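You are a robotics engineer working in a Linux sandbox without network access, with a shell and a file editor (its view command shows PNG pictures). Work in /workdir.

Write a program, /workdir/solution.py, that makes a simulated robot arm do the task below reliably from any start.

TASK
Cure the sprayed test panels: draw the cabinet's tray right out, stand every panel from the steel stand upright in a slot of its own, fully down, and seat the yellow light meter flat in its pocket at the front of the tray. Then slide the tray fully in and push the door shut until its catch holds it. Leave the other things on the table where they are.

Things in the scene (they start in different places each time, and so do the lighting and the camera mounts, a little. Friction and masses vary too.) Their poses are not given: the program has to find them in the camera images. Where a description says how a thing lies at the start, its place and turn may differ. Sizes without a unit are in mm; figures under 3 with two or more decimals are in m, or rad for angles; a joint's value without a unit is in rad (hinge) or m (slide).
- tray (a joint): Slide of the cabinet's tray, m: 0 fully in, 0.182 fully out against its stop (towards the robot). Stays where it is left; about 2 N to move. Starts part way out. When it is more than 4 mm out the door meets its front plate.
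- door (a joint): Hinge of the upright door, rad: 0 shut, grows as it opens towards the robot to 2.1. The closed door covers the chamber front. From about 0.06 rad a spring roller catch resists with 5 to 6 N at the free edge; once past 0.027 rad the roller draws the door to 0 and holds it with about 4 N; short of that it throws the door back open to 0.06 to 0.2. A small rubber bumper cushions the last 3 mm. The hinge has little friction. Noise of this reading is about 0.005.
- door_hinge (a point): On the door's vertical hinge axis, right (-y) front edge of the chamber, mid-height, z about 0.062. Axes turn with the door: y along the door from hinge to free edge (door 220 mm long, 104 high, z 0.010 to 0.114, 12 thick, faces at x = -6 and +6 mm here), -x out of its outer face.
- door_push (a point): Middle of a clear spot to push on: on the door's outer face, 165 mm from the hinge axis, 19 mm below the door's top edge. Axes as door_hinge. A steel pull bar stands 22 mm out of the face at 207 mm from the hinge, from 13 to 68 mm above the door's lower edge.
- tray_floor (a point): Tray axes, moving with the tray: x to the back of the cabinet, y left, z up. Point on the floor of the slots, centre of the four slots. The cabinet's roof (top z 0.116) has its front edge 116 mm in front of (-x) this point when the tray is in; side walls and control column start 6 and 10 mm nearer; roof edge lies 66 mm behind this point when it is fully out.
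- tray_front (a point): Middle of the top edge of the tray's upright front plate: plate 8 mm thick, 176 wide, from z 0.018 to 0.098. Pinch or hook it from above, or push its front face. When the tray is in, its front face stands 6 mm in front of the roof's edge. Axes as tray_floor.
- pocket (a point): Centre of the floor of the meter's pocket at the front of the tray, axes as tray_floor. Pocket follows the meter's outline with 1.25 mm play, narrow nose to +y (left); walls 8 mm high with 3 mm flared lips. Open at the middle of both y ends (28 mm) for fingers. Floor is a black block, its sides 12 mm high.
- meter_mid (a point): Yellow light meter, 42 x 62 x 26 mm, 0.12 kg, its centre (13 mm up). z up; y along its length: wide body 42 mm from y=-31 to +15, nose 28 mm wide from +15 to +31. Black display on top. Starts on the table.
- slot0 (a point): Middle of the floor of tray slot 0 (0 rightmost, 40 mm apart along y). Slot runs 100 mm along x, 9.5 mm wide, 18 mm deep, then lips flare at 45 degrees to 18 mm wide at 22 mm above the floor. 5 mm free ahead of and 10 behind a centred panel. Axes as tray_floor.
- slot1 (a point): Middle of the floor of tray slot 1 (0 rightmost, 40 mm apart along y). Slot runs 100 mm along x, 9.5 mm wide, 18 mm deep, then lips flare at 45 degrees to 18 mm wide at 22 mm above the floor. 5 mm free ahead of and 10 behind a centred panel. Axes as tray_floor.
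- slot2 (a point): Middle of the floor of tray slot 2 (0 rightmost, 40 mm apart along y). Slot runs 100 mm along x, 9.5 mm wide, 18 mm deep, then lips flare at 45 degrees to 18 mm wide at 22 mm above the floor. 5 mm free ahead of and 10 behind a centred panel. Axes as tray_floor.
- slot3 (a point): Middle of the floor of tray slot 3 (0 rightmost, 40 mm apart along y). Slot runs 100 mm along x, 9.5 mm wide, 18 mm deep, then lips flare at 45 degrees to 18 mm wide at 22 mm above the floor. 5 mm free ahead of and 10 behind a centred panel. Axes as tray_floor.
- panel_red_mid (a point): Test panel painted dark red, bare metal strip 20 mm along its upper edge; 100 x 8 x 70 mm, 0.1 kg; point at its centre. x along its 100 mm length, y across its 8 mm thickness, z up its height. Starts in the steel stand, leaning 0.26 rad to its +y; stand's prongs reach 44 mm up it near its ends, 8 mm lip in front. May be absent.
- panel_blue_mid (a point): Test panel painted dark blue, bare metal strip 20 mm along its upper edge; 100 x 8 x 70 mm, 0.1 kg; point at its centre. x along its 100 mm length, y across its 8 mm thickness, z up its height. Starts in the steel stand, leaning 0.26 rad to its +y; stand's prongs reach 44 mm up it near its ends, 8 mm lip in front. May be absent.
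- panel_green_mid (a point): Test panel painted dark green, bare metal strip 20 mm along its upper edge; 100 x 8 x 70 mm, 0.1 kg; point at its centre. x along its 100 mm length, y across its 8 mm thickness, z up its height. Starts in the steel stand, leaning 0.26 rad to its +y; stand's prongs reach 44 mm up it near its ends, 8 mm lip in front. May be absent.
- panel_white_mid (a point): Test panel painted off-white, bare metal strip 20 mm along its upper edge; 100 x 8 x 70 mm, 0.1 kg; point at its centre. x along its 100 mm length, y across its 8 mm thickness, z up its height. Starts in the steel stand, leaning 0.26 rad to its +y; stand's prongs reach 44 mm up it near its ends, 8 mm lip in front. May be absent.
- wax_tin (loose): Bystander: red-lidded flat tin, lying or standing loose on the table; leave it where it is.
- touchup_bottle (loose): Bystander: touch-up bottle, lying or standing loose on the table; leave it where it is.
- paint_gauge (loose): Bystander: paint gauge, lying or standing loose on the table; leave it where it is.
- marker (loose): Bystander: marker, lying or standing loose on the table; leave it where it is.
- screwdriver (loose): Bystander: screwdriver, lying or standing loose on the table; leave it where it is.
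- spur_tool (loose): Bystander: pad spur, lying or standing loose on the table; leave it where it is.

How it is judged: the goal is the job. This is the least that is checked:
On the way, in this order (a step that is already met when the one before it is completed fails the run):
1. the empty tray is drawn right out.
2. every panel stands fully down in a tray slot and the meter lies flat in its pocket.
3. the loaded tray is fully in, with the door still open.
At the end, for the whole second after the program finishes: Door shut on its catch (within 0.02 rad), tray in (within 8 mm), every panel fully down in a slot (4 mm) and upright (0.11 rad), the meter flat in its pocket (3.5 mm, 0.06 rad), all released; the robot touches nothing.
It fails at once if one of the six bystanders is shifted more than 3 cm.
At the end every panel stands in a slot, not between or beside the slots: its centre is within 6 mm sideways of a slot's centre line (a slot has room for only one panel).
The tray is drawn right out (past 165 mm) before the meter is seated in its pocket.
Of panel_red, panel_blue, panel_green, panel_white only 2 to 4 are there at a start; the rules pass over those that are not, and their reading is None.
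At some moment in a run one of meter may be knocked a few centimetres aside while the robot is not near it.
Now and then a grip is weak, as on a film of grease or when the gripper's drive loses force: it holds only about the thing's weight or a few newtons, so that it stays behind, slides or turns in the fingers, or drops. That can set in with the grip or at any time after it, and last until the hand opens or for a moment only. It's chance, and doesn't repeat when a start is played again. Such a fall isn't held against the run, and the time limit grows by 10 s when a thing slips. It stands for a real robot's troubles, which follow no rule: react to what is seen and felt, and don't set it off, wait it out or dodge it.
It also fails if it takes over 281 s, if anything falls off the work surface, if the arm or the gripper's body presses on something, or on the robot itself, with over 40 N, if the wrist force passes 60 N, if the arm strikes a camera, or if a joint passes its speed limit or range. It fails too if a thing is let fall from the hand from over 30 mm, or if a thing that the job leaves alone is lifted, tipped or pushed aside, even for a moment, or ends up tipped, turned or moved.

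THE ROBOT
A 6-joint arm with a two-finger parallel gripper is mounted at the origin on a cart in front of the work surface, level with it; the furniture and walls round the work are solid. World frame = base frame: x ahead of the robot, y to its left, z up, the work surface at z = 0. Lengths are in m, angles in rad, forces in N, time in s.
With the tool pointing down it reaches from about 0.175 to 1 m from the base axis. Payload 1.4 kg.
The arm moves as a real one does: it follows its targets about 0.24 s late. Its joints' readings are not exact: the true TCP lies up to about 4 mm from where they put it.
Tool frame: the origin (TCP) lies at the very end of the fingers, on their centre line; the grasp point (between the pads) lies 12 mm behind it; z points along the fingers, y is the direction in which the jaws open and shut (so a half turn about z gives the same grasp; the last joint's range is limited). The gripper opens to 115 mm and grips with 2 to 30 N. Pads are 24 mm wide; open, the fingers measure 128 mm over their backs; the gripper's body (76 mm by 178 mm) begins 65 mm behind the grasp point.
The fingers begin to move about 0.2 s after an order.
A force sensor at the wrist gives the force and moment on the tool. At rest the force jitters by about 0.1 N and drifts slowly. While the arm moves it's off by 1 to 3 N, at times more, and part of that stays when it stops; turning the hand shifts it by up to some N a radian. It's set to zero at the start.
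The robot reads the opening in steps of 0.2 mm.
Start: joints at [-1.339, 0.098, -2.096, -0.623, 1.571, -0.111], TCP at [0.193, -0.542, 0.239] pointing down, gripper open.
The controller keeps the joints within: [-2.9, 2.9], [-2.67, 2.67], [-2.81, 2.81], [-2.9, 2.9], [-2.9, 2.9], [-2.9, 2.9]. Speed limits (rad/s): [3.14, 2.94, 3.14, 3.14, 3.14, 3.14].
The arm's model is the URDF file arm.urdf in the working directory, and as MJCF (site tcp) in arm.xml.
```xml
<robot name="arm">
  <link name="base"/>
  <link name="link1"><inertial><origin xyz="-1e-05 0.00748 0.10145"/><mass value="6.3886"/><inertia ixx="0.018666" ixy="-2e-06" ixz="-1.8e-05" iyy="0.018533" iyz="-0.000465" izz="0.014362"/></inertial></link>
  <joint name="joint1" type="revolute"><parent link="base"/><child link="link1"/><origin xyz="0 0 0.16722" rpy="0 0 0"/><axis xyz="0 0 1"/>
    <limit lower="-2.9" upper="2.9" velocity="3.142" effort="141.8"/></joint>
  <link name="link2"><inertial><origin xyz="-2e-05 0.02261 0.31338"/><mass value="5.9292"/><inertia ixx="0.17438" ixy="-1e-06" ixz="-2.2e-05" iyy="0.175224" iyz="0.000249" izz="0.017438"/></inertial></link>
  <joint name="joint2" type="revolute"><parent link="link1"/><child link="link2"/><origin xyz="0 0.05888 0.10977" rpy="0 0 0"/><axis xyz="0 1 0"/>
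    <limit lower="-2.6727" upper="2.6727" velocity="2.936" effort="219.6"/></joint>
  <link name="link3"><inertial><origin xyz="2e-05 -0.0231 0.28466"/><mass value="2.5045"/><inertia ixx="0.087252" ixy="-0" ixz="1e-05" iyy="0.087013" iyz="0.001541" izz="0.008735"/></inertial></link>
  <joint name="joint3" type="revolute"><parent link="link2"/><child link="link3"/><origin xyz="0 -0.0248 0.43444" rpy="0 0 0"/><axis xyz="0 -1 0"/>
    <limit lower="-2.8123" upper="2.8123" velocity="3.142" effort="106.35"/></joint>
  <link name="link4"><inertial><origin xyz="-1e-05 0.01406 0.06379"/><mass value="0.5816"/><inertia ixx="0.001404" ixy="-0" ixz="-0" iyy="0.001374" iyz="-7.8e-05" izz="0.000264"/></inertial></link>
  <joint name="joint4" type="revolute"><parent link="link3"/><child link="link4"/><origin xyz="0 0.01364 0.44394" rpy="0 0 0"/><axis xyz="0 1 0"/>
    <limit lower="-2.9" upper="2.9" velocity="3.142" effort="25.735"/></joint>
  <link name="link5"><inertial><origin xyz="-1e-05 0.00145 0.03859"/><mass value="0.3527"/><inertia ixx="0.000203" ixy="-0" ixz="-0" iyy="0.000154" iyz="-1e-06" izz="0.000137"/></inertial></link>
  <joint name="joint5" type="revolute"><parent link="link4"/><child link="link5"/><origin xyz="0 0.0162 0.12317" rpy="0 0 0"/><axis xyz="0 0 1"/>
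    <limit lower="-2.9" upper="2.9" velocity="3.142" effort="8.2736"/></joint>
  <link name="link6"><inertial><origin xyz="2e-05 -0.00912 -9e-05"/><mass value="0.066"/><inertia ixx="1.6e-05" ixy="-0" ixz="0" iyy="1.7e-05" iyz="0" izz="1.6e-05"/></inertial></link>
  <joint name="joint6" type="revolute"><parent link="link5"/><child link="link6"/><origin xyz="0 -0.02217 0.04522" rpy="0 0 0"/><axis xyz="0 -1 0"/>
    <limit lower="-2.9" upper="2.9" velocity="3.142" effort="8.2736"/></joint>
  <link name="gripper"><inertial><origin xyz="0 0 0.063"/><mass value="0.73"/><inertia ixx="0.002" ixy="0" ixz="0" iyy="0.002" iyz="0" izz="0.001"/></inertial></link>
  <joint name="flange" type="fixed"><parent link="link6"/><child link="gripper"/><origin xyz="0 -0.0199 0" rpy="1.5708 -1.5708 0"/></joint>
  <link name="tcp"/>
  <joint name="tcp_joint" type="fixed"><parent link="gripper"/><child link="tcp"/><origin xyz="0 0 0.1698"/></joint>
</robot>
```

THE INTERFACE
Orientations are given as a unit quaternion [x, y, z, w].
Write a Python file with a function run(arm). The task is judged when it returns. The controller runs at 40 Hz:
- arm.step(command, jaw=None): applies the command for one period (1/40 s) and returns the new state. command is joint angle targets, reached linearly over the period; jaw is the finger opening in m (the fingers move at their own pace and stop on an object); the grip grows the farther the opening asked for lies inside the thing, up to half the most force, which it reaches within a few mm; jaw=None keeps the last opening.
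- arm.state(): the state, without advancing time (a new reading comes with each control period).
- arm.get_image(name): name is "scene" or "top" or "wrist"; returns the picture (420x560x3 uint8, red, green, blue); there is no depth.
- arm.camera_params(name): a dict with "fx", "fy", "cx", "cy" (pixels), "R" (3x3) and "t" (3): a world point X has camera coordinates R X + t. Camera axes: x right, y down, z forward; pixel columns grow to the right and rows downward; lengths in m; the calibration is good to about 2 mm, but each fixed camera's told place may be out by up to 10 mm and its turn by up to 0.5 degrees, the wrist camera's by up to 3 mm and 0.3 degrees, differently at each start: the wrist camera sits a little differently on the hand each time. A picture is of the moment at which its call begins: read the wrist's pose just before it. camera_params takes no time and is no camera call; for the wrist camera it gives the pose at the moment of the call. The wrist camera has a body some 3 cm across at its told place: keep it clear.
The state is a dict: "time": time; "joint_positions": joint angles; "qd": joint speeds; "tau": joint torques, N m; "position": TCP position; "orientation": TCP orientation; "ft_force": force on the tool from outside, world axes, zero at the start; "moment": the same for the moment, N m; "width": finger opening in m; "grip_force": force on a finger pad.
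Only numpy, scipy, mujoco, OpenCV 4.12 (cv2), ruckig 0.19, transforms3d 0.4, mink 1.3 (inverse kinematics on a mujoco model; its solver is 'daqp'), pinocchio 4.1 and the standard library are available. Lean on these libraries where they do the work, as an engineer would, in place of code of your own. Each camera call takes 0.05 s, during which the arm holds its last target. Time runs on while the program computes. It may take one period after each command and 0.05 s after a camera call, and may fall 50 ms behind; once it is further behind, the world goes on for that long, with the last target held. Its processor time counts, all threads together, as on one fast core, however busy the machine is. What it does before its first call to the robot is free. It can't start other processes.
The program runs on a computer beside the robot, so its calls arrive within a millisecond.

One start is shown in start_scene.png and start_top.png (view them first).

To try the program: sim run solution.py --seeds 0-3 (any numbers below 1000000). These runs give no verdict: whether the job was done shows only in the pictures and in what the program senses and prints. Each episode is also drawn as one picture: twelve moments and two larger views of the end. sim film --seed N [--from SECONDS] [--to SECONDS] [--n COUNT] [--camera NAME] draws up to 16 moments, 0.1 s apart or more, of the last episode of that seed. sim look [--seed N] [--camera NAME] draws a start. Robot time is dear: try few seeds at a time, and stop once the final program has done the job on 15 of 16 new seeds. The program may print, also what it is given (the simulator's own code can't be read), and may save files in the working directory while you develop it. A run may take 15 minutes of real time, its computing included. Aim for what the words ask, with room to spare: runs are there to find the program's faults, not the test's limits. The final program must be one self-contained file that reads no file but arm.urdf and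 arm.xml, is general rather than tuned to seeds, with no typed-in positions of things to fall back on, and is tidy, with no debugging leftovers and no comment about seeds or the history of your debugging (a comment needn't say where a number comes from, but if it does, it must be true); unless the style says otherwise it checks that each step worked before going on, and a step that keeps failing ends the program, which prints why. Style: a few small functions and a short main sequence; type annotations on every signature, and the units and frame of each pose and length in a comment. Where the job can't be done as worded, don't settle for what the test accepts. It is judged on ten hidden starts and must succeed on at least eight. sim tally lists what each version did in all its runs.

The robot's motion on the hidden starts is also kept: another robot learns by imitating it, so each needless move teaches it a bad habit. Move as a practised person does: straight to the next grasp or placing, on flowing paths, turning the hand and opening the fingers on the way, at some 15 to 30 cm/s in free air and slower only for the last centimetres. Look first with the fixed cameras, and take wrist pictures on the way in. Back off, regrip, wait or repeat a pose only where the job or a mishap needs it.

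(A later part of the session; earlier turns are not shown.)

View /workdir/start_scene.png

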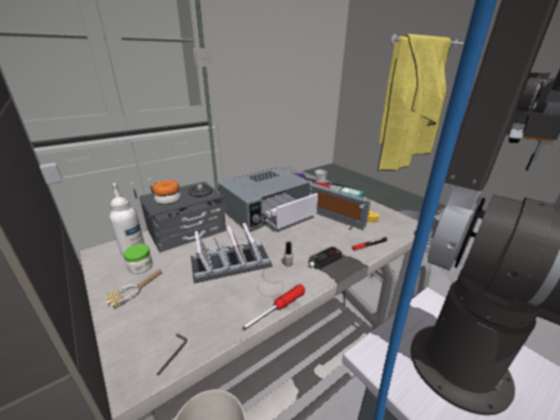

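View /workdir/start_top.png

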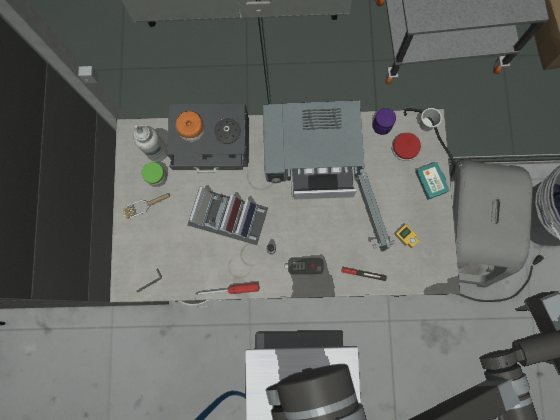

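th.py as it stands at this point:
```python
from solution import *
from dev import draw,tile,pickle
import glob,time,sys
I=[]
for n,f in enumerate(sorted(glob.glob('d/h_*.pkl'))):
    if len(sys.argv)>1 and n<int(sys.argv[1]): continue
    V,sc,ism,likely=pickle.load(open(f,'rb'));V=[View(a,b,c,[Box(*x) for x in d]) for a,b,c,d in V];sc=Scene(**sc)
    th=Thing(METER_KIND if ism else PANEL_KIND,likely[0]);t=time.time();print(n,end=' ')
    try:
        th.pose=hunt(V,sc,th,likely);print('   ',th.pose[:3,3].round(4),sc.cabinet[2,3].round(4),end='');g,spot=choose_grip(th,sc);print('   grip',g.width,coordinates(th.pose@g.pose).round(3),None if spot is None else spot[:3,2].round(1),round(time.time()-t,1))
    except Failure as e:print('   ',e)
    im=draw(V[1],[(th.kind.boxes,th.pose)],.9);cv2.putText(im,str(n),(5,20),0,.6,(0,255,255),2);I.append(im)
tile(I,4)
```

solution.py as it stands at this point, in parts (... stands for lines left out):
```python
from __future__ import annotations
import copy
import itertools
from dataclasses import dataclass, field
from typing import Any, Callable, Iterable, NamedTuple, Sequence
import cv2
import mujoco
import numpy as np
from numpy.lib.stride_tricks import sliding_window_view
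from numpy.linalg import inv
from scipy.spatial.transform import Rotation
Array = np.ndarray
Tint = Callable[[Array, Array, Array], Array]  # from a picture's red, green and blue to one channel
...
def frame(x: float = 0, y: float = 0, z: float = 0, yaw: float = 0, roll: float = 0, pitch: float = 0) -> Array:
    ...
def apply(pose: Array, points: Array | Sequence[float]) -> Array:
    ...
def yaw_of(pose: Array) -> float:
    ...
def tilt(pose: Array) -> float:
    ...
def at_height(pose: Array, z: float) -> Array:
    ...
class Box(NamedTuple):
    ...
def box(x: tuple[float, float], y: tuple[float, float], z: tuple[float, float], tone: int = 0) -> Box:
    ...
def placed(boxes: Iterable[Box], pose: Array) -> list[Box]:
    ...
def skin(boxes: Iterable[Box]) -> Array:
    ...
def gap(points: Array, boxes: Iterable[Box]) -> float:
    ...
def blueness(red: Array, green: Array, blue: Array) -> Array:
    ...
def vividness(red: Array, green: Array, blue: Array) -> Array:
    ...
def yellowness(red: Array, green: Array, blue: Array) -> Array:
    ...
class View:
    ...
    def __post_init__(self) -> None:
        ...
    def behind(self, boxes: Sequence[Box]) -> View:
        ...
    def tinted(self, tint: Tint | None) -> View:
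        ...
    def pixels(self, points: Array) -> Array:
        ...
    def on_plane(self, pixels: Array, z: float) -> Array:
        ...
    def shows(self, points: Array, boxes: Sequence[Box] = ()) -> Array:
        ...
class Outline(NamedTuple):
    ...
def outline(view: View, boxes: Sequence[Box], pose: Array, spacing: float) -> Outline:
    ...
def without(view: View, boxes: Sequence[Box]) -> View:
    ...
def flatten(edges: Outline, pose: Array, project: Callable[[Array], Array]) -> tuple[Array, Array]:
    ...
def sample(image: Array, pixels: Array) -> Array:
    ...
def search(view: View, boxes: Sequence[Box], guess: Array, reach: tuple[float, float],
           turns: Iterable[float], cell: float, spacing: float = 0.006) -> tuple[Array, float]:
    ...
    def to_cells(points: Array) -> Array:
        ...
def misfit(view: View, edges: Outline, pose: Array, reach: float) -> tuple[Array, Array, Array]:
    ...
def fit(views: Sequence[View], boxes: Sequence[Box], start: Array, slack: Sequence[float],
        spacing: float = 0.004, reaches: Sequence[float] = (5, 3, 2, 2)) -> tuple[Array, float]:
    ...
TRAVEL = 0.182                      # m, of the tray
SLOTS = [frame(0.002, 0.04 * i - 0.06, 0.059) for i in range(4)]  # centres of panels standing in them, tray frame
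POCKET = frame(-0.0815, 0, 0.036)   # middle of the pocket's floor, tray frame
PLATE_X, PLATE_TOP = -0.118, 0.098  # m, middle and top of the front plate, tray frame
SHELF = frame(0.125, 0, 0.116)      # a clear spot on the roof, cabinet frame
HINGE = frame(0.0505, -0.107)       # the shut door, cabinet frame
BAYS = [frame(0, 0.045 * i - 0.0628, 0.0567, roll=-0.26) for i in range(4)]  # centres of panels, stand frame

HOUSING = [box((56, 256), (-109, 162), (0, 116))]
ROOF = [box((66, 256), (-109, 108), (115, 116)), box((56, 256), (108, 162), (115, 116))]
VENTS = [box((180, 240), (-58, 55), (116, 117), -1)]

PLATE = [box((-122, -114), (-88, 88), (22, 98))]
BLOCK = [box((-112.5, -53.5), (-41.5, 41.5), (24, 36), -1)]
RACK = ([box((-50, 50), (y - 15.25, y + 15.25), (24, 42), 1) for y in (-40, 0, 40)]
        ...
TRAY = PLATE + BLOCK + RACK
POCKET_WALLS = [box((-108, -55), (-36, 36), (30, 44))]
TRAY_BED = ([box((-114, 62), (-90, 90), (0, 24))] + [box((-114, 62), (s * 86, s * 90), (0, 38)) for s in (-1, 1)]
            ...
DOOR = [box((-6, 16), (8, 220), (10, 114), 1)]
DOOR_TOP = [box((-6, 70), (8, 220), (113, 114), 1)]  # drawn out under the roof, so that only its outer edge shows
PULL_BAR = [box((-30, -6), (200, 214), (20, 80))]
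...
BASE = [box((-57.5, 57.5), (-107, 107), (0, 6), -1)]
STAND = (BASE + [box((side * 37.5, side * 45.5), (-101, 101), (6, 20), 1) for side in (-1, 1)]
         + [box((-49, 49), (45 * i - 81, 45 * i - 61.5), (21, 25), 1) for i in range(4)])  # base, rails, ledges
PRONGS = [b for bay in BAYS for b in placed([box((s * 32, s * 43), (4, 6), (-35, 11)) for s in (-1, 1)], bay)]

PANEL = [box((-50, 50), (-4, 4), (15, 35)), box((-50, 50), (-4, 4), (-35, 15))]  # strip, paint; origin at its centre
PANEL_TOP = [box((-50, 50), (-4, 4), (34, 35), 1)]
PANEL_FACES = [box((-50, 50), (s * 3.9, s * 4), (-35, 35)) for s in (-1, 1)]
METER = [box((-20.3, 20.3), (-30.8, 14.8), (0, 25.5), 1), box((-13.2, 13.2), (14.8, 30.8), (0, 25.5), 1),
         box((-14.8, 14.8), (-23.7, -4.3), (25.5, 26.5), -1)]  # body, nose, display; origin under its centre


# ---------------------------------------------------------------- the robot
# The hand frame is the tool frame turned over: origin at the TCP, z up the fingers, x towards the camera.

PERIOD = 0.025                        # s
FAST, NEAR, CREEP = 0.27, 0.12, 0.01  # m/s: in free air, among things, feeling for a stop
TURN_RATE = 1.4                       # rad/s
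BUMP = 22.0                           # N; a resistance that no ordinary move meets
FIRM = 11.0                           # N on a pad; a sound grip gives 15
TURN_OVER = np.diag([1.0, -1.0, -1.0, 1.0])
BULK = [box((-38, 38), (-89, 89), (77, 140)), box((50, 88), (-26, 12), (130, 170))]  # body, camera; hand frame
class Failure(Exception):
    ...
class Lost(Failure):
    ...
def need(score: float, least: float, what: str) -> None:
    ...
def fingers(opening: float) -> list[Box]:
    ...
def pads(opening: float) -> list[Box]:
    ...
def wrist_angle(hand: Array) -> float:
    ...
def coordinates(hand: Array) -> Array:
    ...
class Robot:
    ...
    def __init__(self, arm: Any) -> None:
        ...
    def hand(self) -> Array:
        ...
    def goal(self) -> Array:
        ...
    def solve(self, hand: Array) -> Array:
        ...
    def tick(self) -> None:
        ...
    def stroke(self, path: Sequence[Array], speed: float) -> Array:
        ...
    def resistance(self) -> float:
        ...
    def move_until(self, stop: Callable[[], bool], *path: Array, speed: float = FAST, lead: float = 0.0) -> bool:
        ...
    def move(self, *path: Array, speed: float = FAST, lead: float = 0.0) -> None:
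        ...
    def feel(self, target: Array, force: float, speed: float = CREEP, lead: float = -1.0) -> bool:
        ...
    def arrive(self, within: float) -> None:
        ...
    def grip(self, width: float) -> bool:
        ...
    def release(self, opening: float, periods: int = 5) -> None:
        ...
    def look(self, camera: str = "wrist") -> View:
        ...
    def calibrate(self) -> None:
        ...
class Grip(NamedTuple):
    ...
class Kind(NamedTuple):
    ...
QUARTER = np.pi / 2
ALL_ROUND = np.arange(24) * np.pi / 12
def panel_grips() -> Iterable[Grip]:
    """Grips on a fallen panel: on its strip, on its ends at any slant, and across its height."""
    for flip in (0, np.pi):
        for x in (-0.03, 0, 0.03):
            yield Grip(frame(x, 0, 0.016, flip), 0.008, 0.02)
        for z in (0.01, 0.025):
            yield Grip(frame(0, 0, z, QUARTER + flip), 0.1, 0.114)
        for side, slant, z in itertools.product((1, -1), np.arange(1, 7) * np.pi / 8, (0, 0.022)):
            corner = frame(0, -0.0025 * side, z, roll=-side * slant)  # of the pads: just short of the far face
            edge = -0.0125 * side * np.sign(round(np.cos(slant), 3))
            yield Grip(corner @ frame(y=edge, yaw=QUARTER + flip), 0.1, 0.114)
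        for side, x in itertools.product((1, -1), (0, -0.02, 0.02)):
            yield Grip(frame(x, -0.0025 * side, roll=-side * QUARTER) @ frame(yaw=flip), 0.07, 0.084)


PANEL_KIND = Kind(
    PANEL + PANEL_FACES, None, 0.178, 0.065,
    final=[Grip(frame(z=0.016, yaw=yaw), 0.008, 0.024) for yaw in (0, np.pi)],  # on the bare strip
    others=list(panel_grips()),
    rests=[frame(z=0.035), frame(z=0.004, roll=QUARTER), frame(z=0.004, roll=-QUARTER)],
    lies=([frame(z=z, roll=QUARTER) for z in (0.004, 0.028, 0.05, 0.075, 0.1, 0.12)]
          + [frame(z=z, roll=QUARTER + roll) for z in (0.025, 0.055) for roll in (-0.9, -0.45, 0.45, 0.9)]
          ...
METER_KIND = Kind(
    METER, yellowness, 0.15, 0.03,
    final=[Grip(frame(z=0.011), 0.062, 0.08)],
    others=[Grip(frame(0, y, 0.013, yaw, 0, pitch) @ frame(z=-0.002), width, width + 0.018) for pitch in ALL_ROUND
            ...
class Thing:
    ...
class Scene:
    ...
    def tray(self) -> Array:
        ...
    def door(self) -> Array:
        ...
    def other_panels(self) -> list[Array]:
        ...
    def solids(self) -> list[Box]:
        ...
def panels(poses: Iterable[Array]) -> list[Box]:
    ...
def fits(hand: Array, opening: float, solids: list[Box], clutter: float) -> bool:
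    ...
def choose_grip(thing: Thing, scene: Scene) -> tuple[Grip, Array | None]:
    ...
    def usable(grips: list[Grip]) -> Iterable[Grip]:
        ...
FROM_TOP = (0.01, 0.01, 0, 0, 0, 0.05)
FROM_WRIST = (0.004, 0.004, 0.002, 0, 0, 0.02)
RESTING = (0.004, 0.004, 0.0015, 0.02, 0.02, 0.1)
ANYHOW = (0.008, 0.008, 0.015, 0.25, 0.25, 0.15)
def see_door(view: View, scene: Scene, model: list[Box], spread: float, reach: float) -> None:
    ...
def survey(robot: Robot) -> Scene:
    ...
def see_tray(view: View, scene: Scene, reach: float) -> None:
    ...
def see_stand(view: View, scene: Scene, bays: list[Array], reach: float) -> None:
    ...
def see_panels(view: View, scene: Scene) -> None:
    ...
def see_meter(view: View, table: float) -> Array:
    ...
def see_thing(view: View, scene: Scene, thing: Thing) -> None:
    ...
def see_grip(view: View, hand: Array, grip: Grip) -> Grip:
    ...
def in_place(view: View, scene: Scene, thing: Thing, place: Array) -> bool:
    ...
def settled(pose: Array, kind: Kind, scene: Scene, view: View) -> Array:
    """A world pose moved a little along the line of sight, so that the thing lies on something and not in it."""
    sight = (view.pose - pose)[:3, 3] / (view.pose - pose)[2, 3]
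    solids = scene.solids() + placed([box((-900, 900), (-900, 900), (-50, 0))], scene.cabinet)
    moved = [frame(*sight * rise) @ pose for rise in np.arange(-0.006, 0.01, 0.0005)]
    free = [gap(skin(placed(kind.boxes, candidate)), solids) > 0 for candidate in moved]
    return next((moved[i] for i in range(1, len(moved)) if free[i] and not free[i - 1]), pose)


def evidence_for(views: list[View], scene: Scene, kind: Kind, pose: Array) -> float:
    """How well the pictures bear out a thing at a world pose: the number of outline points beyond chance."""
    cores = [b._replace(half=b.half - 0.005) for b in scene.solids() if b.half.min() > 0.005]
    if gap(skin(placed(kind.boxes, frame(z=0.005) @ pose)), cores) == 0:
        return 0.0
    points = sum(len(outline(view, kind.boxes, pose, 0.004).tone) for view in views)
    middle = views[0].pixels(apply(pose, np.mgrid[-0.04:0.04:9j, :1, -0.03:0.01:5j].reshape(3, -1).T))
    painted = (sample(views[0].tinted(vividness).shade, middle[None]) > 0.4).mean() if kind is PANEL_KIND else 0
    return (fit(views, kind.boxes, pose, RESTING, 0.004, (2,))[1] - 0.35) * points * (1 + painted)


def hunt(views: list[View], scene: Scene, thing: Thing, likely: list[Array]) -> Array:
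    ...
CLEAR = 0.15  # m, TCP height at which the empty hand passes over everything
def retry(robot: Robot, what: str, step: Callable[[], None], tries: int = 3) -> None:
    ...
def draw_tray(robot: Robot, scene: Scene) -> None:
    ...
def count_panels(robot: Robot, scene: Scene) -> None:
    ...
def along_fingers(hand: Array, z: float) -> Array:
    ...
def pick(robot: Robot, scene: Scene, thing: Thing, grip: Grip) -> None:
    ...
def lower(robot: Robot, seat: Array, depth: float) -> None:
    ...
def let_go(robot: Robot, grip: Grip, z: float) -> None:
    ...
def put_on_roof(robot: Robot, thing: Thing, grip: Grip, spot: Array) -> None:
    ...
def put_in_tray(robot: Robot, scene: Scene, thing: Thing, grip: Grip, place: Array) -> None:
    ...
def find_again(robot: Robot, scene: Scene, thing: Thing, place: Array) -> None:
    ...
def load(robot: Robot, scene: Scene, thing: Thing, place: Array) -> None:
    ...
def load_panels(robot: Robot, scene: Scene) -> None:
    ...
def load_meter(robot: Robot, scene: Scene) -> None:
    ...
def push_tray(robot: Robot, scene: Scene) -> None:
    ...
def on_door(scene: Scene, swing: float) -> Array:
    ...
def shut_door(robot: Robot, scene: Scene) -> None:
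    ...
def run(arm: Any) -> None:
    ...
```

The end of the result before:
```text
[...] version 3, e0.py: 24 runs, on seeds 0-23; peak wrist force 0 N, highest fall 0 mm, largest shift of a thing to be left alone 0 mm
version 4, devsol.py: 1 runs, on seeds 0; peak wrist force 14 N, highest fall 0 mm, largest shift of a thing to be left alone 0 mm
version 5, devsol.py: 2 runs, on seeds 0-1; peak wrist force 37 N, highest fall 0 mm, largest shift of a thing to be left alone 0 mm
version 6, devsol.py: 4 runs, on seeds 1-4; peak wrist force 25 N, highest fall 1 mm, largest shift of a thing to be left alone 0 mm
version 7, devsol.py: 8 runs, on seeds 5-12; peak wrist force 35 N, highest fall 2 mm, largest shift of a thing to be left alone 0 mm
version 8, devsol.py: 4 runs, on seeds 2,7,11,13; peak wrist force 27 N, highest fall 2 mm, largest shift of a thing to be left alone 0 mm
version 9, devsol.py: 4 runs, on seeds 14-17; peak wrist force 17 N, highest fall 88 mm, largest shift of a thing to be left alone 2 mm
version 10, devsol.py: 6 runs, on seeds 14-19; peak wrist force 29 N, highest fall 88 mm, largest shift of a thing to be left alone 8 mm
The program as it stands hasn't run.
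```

```bash
cd /workdir; cat sub.py; python - <<'P'
from sub import sub
sub('job.py',("PANEL + PANEL_FACES, None","PANEL, None"))
sub('mod.py',("PANEL_FACES = [box((-50, 50), (s * 3.9, s * 4), (-35, 35)) for s in (-1, 1)]\n",""))
P
cat vis.py mod.py rob.py job.py > solution.py; python th.py
```

View /workdir/m.png

```text
def sub(f,*pairs):
    t=open(f).read()
    for a,b in pairs:
        assert t.count(a)>=1,a
        t=t.replace(a,b)
    open(f,'w').write(t)
0 likely 0.31 likely 0.0 hunt 139 [0.458 0.151 0.008] [ 0.02 -0.98 -0.22] [90, 94, 108]
    [0.4608 0.1496 0.0156] -0.0006   grip 0.07 [ 0.461  0.15   0.013  0.018  0.22  -0.088] [-0. -1.  0.] 5.8
1 likely 0.0 likely 0.25 hunt 80 [ 0.582 -0.122  0.042] [ 0.02 -1.    0.01] [17, 33, 34]
    [ 0.584  -0.123   0.0485] -0.0002   grip 0.07 [ 0.584 -0.123  0.046  0.018 -0.008  0.012] [ 0. -1.  0.] 5.2
2 likely 0.0 likely 0.64     [ 0.587  -0.0958  0.0572] -0.0016   grip 0.008 [ 0.587 -0.096  0.073  0.041 -0.005 -0.005] None 0.0
3 likely 0.0 likely 0.32 hunt 154 [0.517 0.019 0.024] [ 0.02 -0.71  0.71] [31, 35, 37]
    [0.517  0.0187 0.0243] -0.0009    there is no room to grasp it
4 likely 0.29 likely 0.0 hunt 42 [0.394 0.145 0.002] [0.55 0.48 0.68] [19, 21, 28]
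    [0.3939 0.145  0.0016] -0.0016   grip 0.1 [ 0.419  0.162  0.015  0.502 -0.217  0.009] [0. 0. 1.] 5.3
5 likely 0.0 likely 0.69     [ 0.5926 -0.0786  0.0562] -0.0021   grip 0.008 [ 0.593 -0.079  0.072 -0.03   0.004  0.001] None 0.0
6 likely 0.16 likely 0.48 hunt 77 [0.531 0.164 0.044] [-0.04  0.61  0.79] [29, 40, 41]
    [0.5324 0.1631 0.0471] -0.0021   grip 0.1 [ 0.534  0.177  0.047  1.439 -0.154 -0.149] [0. 0. 1.] 5.1
```

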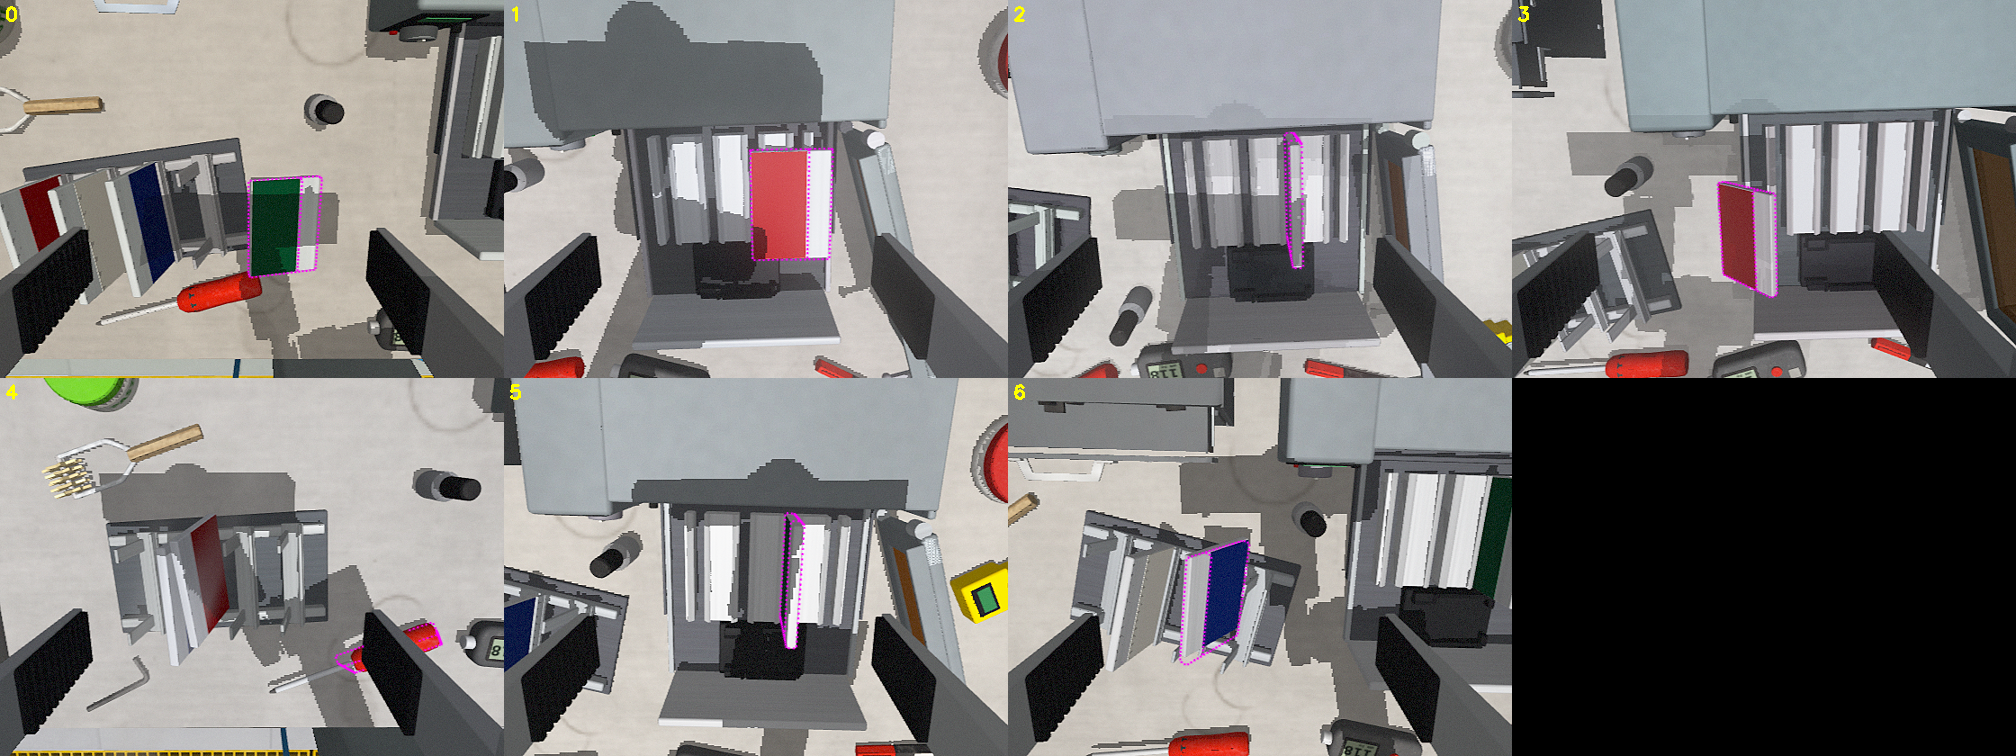

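```bash
cd /workdir; python - <<'P'
from sub import sub
sub('mod.py',("HOUSING = [","TABLE = [box((-900, 900), (-900, 900), (-50, 0))]\nHOUSING = ["))
sub('job.py',("scene.solids() + placed([box((-900, 900), (-900, 900), (-50, 0))], scene.cabinet)","scene.solids() + placed(TABLE, scene.cabinet)"),
("""    cores = [b._replace(half=b.half - 0.005) for b in scene.solids() if b.half.min() > 0.005]
""","""    solids = scene.solids() + placed(TABLE, scene.cabinet)
    cores = [b._replace(half=b.half - 0.005) for b in solids if b.half.min() > 0.005]
"""))
P
cat vis.py mod.py rob.py job.py > solution.py; python th.py
```

```text
0 likely 0.31 likely 0.0 hunt 139 [0.458 0.151 0.008] [ 0.02 -0.98 -0.22] [90, 94, 108]
    [0.4608 0.1496 0.0156] -0.0006   grip 0.07 [ 0.461  0.15   0.013  0.018  0.22  -0.088] [-0. -1.  0.] 5.7
1 likely 0.0 likely 0.25 hunt 80 [ 0.582 -0.122  0.042] [ 0.02 -1.    0.01] [17, 33, 34]
    [ 0.584  -0.123   0.0485] -0.0002   grip 0.07 [ 0.584 -0.123  0.046  0.018 -0.008  0.012] [ 0. -1.  0.] 5.3
2 likely 0.0 likely 0.64     [ 0.587  -0.0958  0.0572] -0.0016   grip 0.008 [ 0.587 -0.096  0.073  0.041 -0.005 -0.005] None 0.0
3 likely 0.0 likely 0.32 hunt 154 [0.517 0.019 0.024] [ 0.02 -0.71  0.71] [29, 35, 37]
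    [0.517  0.0187 0.0243] -0.0009    there is no room to grasp it
4 likely 0.29 likely 0.0 hunt 28 [0.482 0.34  0.033] [-0.18  0.45  0.87] [4, 10, 14]
    [0.4818 0.3405 0.0331] -0.0016   grip 0.1 [ 0.476  0.365  0.05  -1.461  0.153 -0.094] [0. 0. 1.] 5.3
5 likely 0.0 likely 0.69     [ 0.5926 -0.0786  0.0562] -0.0021   grip 0.008 [ 0.593 -0.079  0.072 -0.03   0.004  0.001] None 0.0
6 likely 0.16 likely 0.48 hunt 77 [0.531 0.164 0.044] [-0.04  0.61  0.79] [19, 27, 29]
    [0.5324 0.1631 0.0471] -0.0021   grip 0.1 [ 0.534  0.177  0.047  1.439 -0.154 -0.149] [0. 0. 1.] 5.1
```

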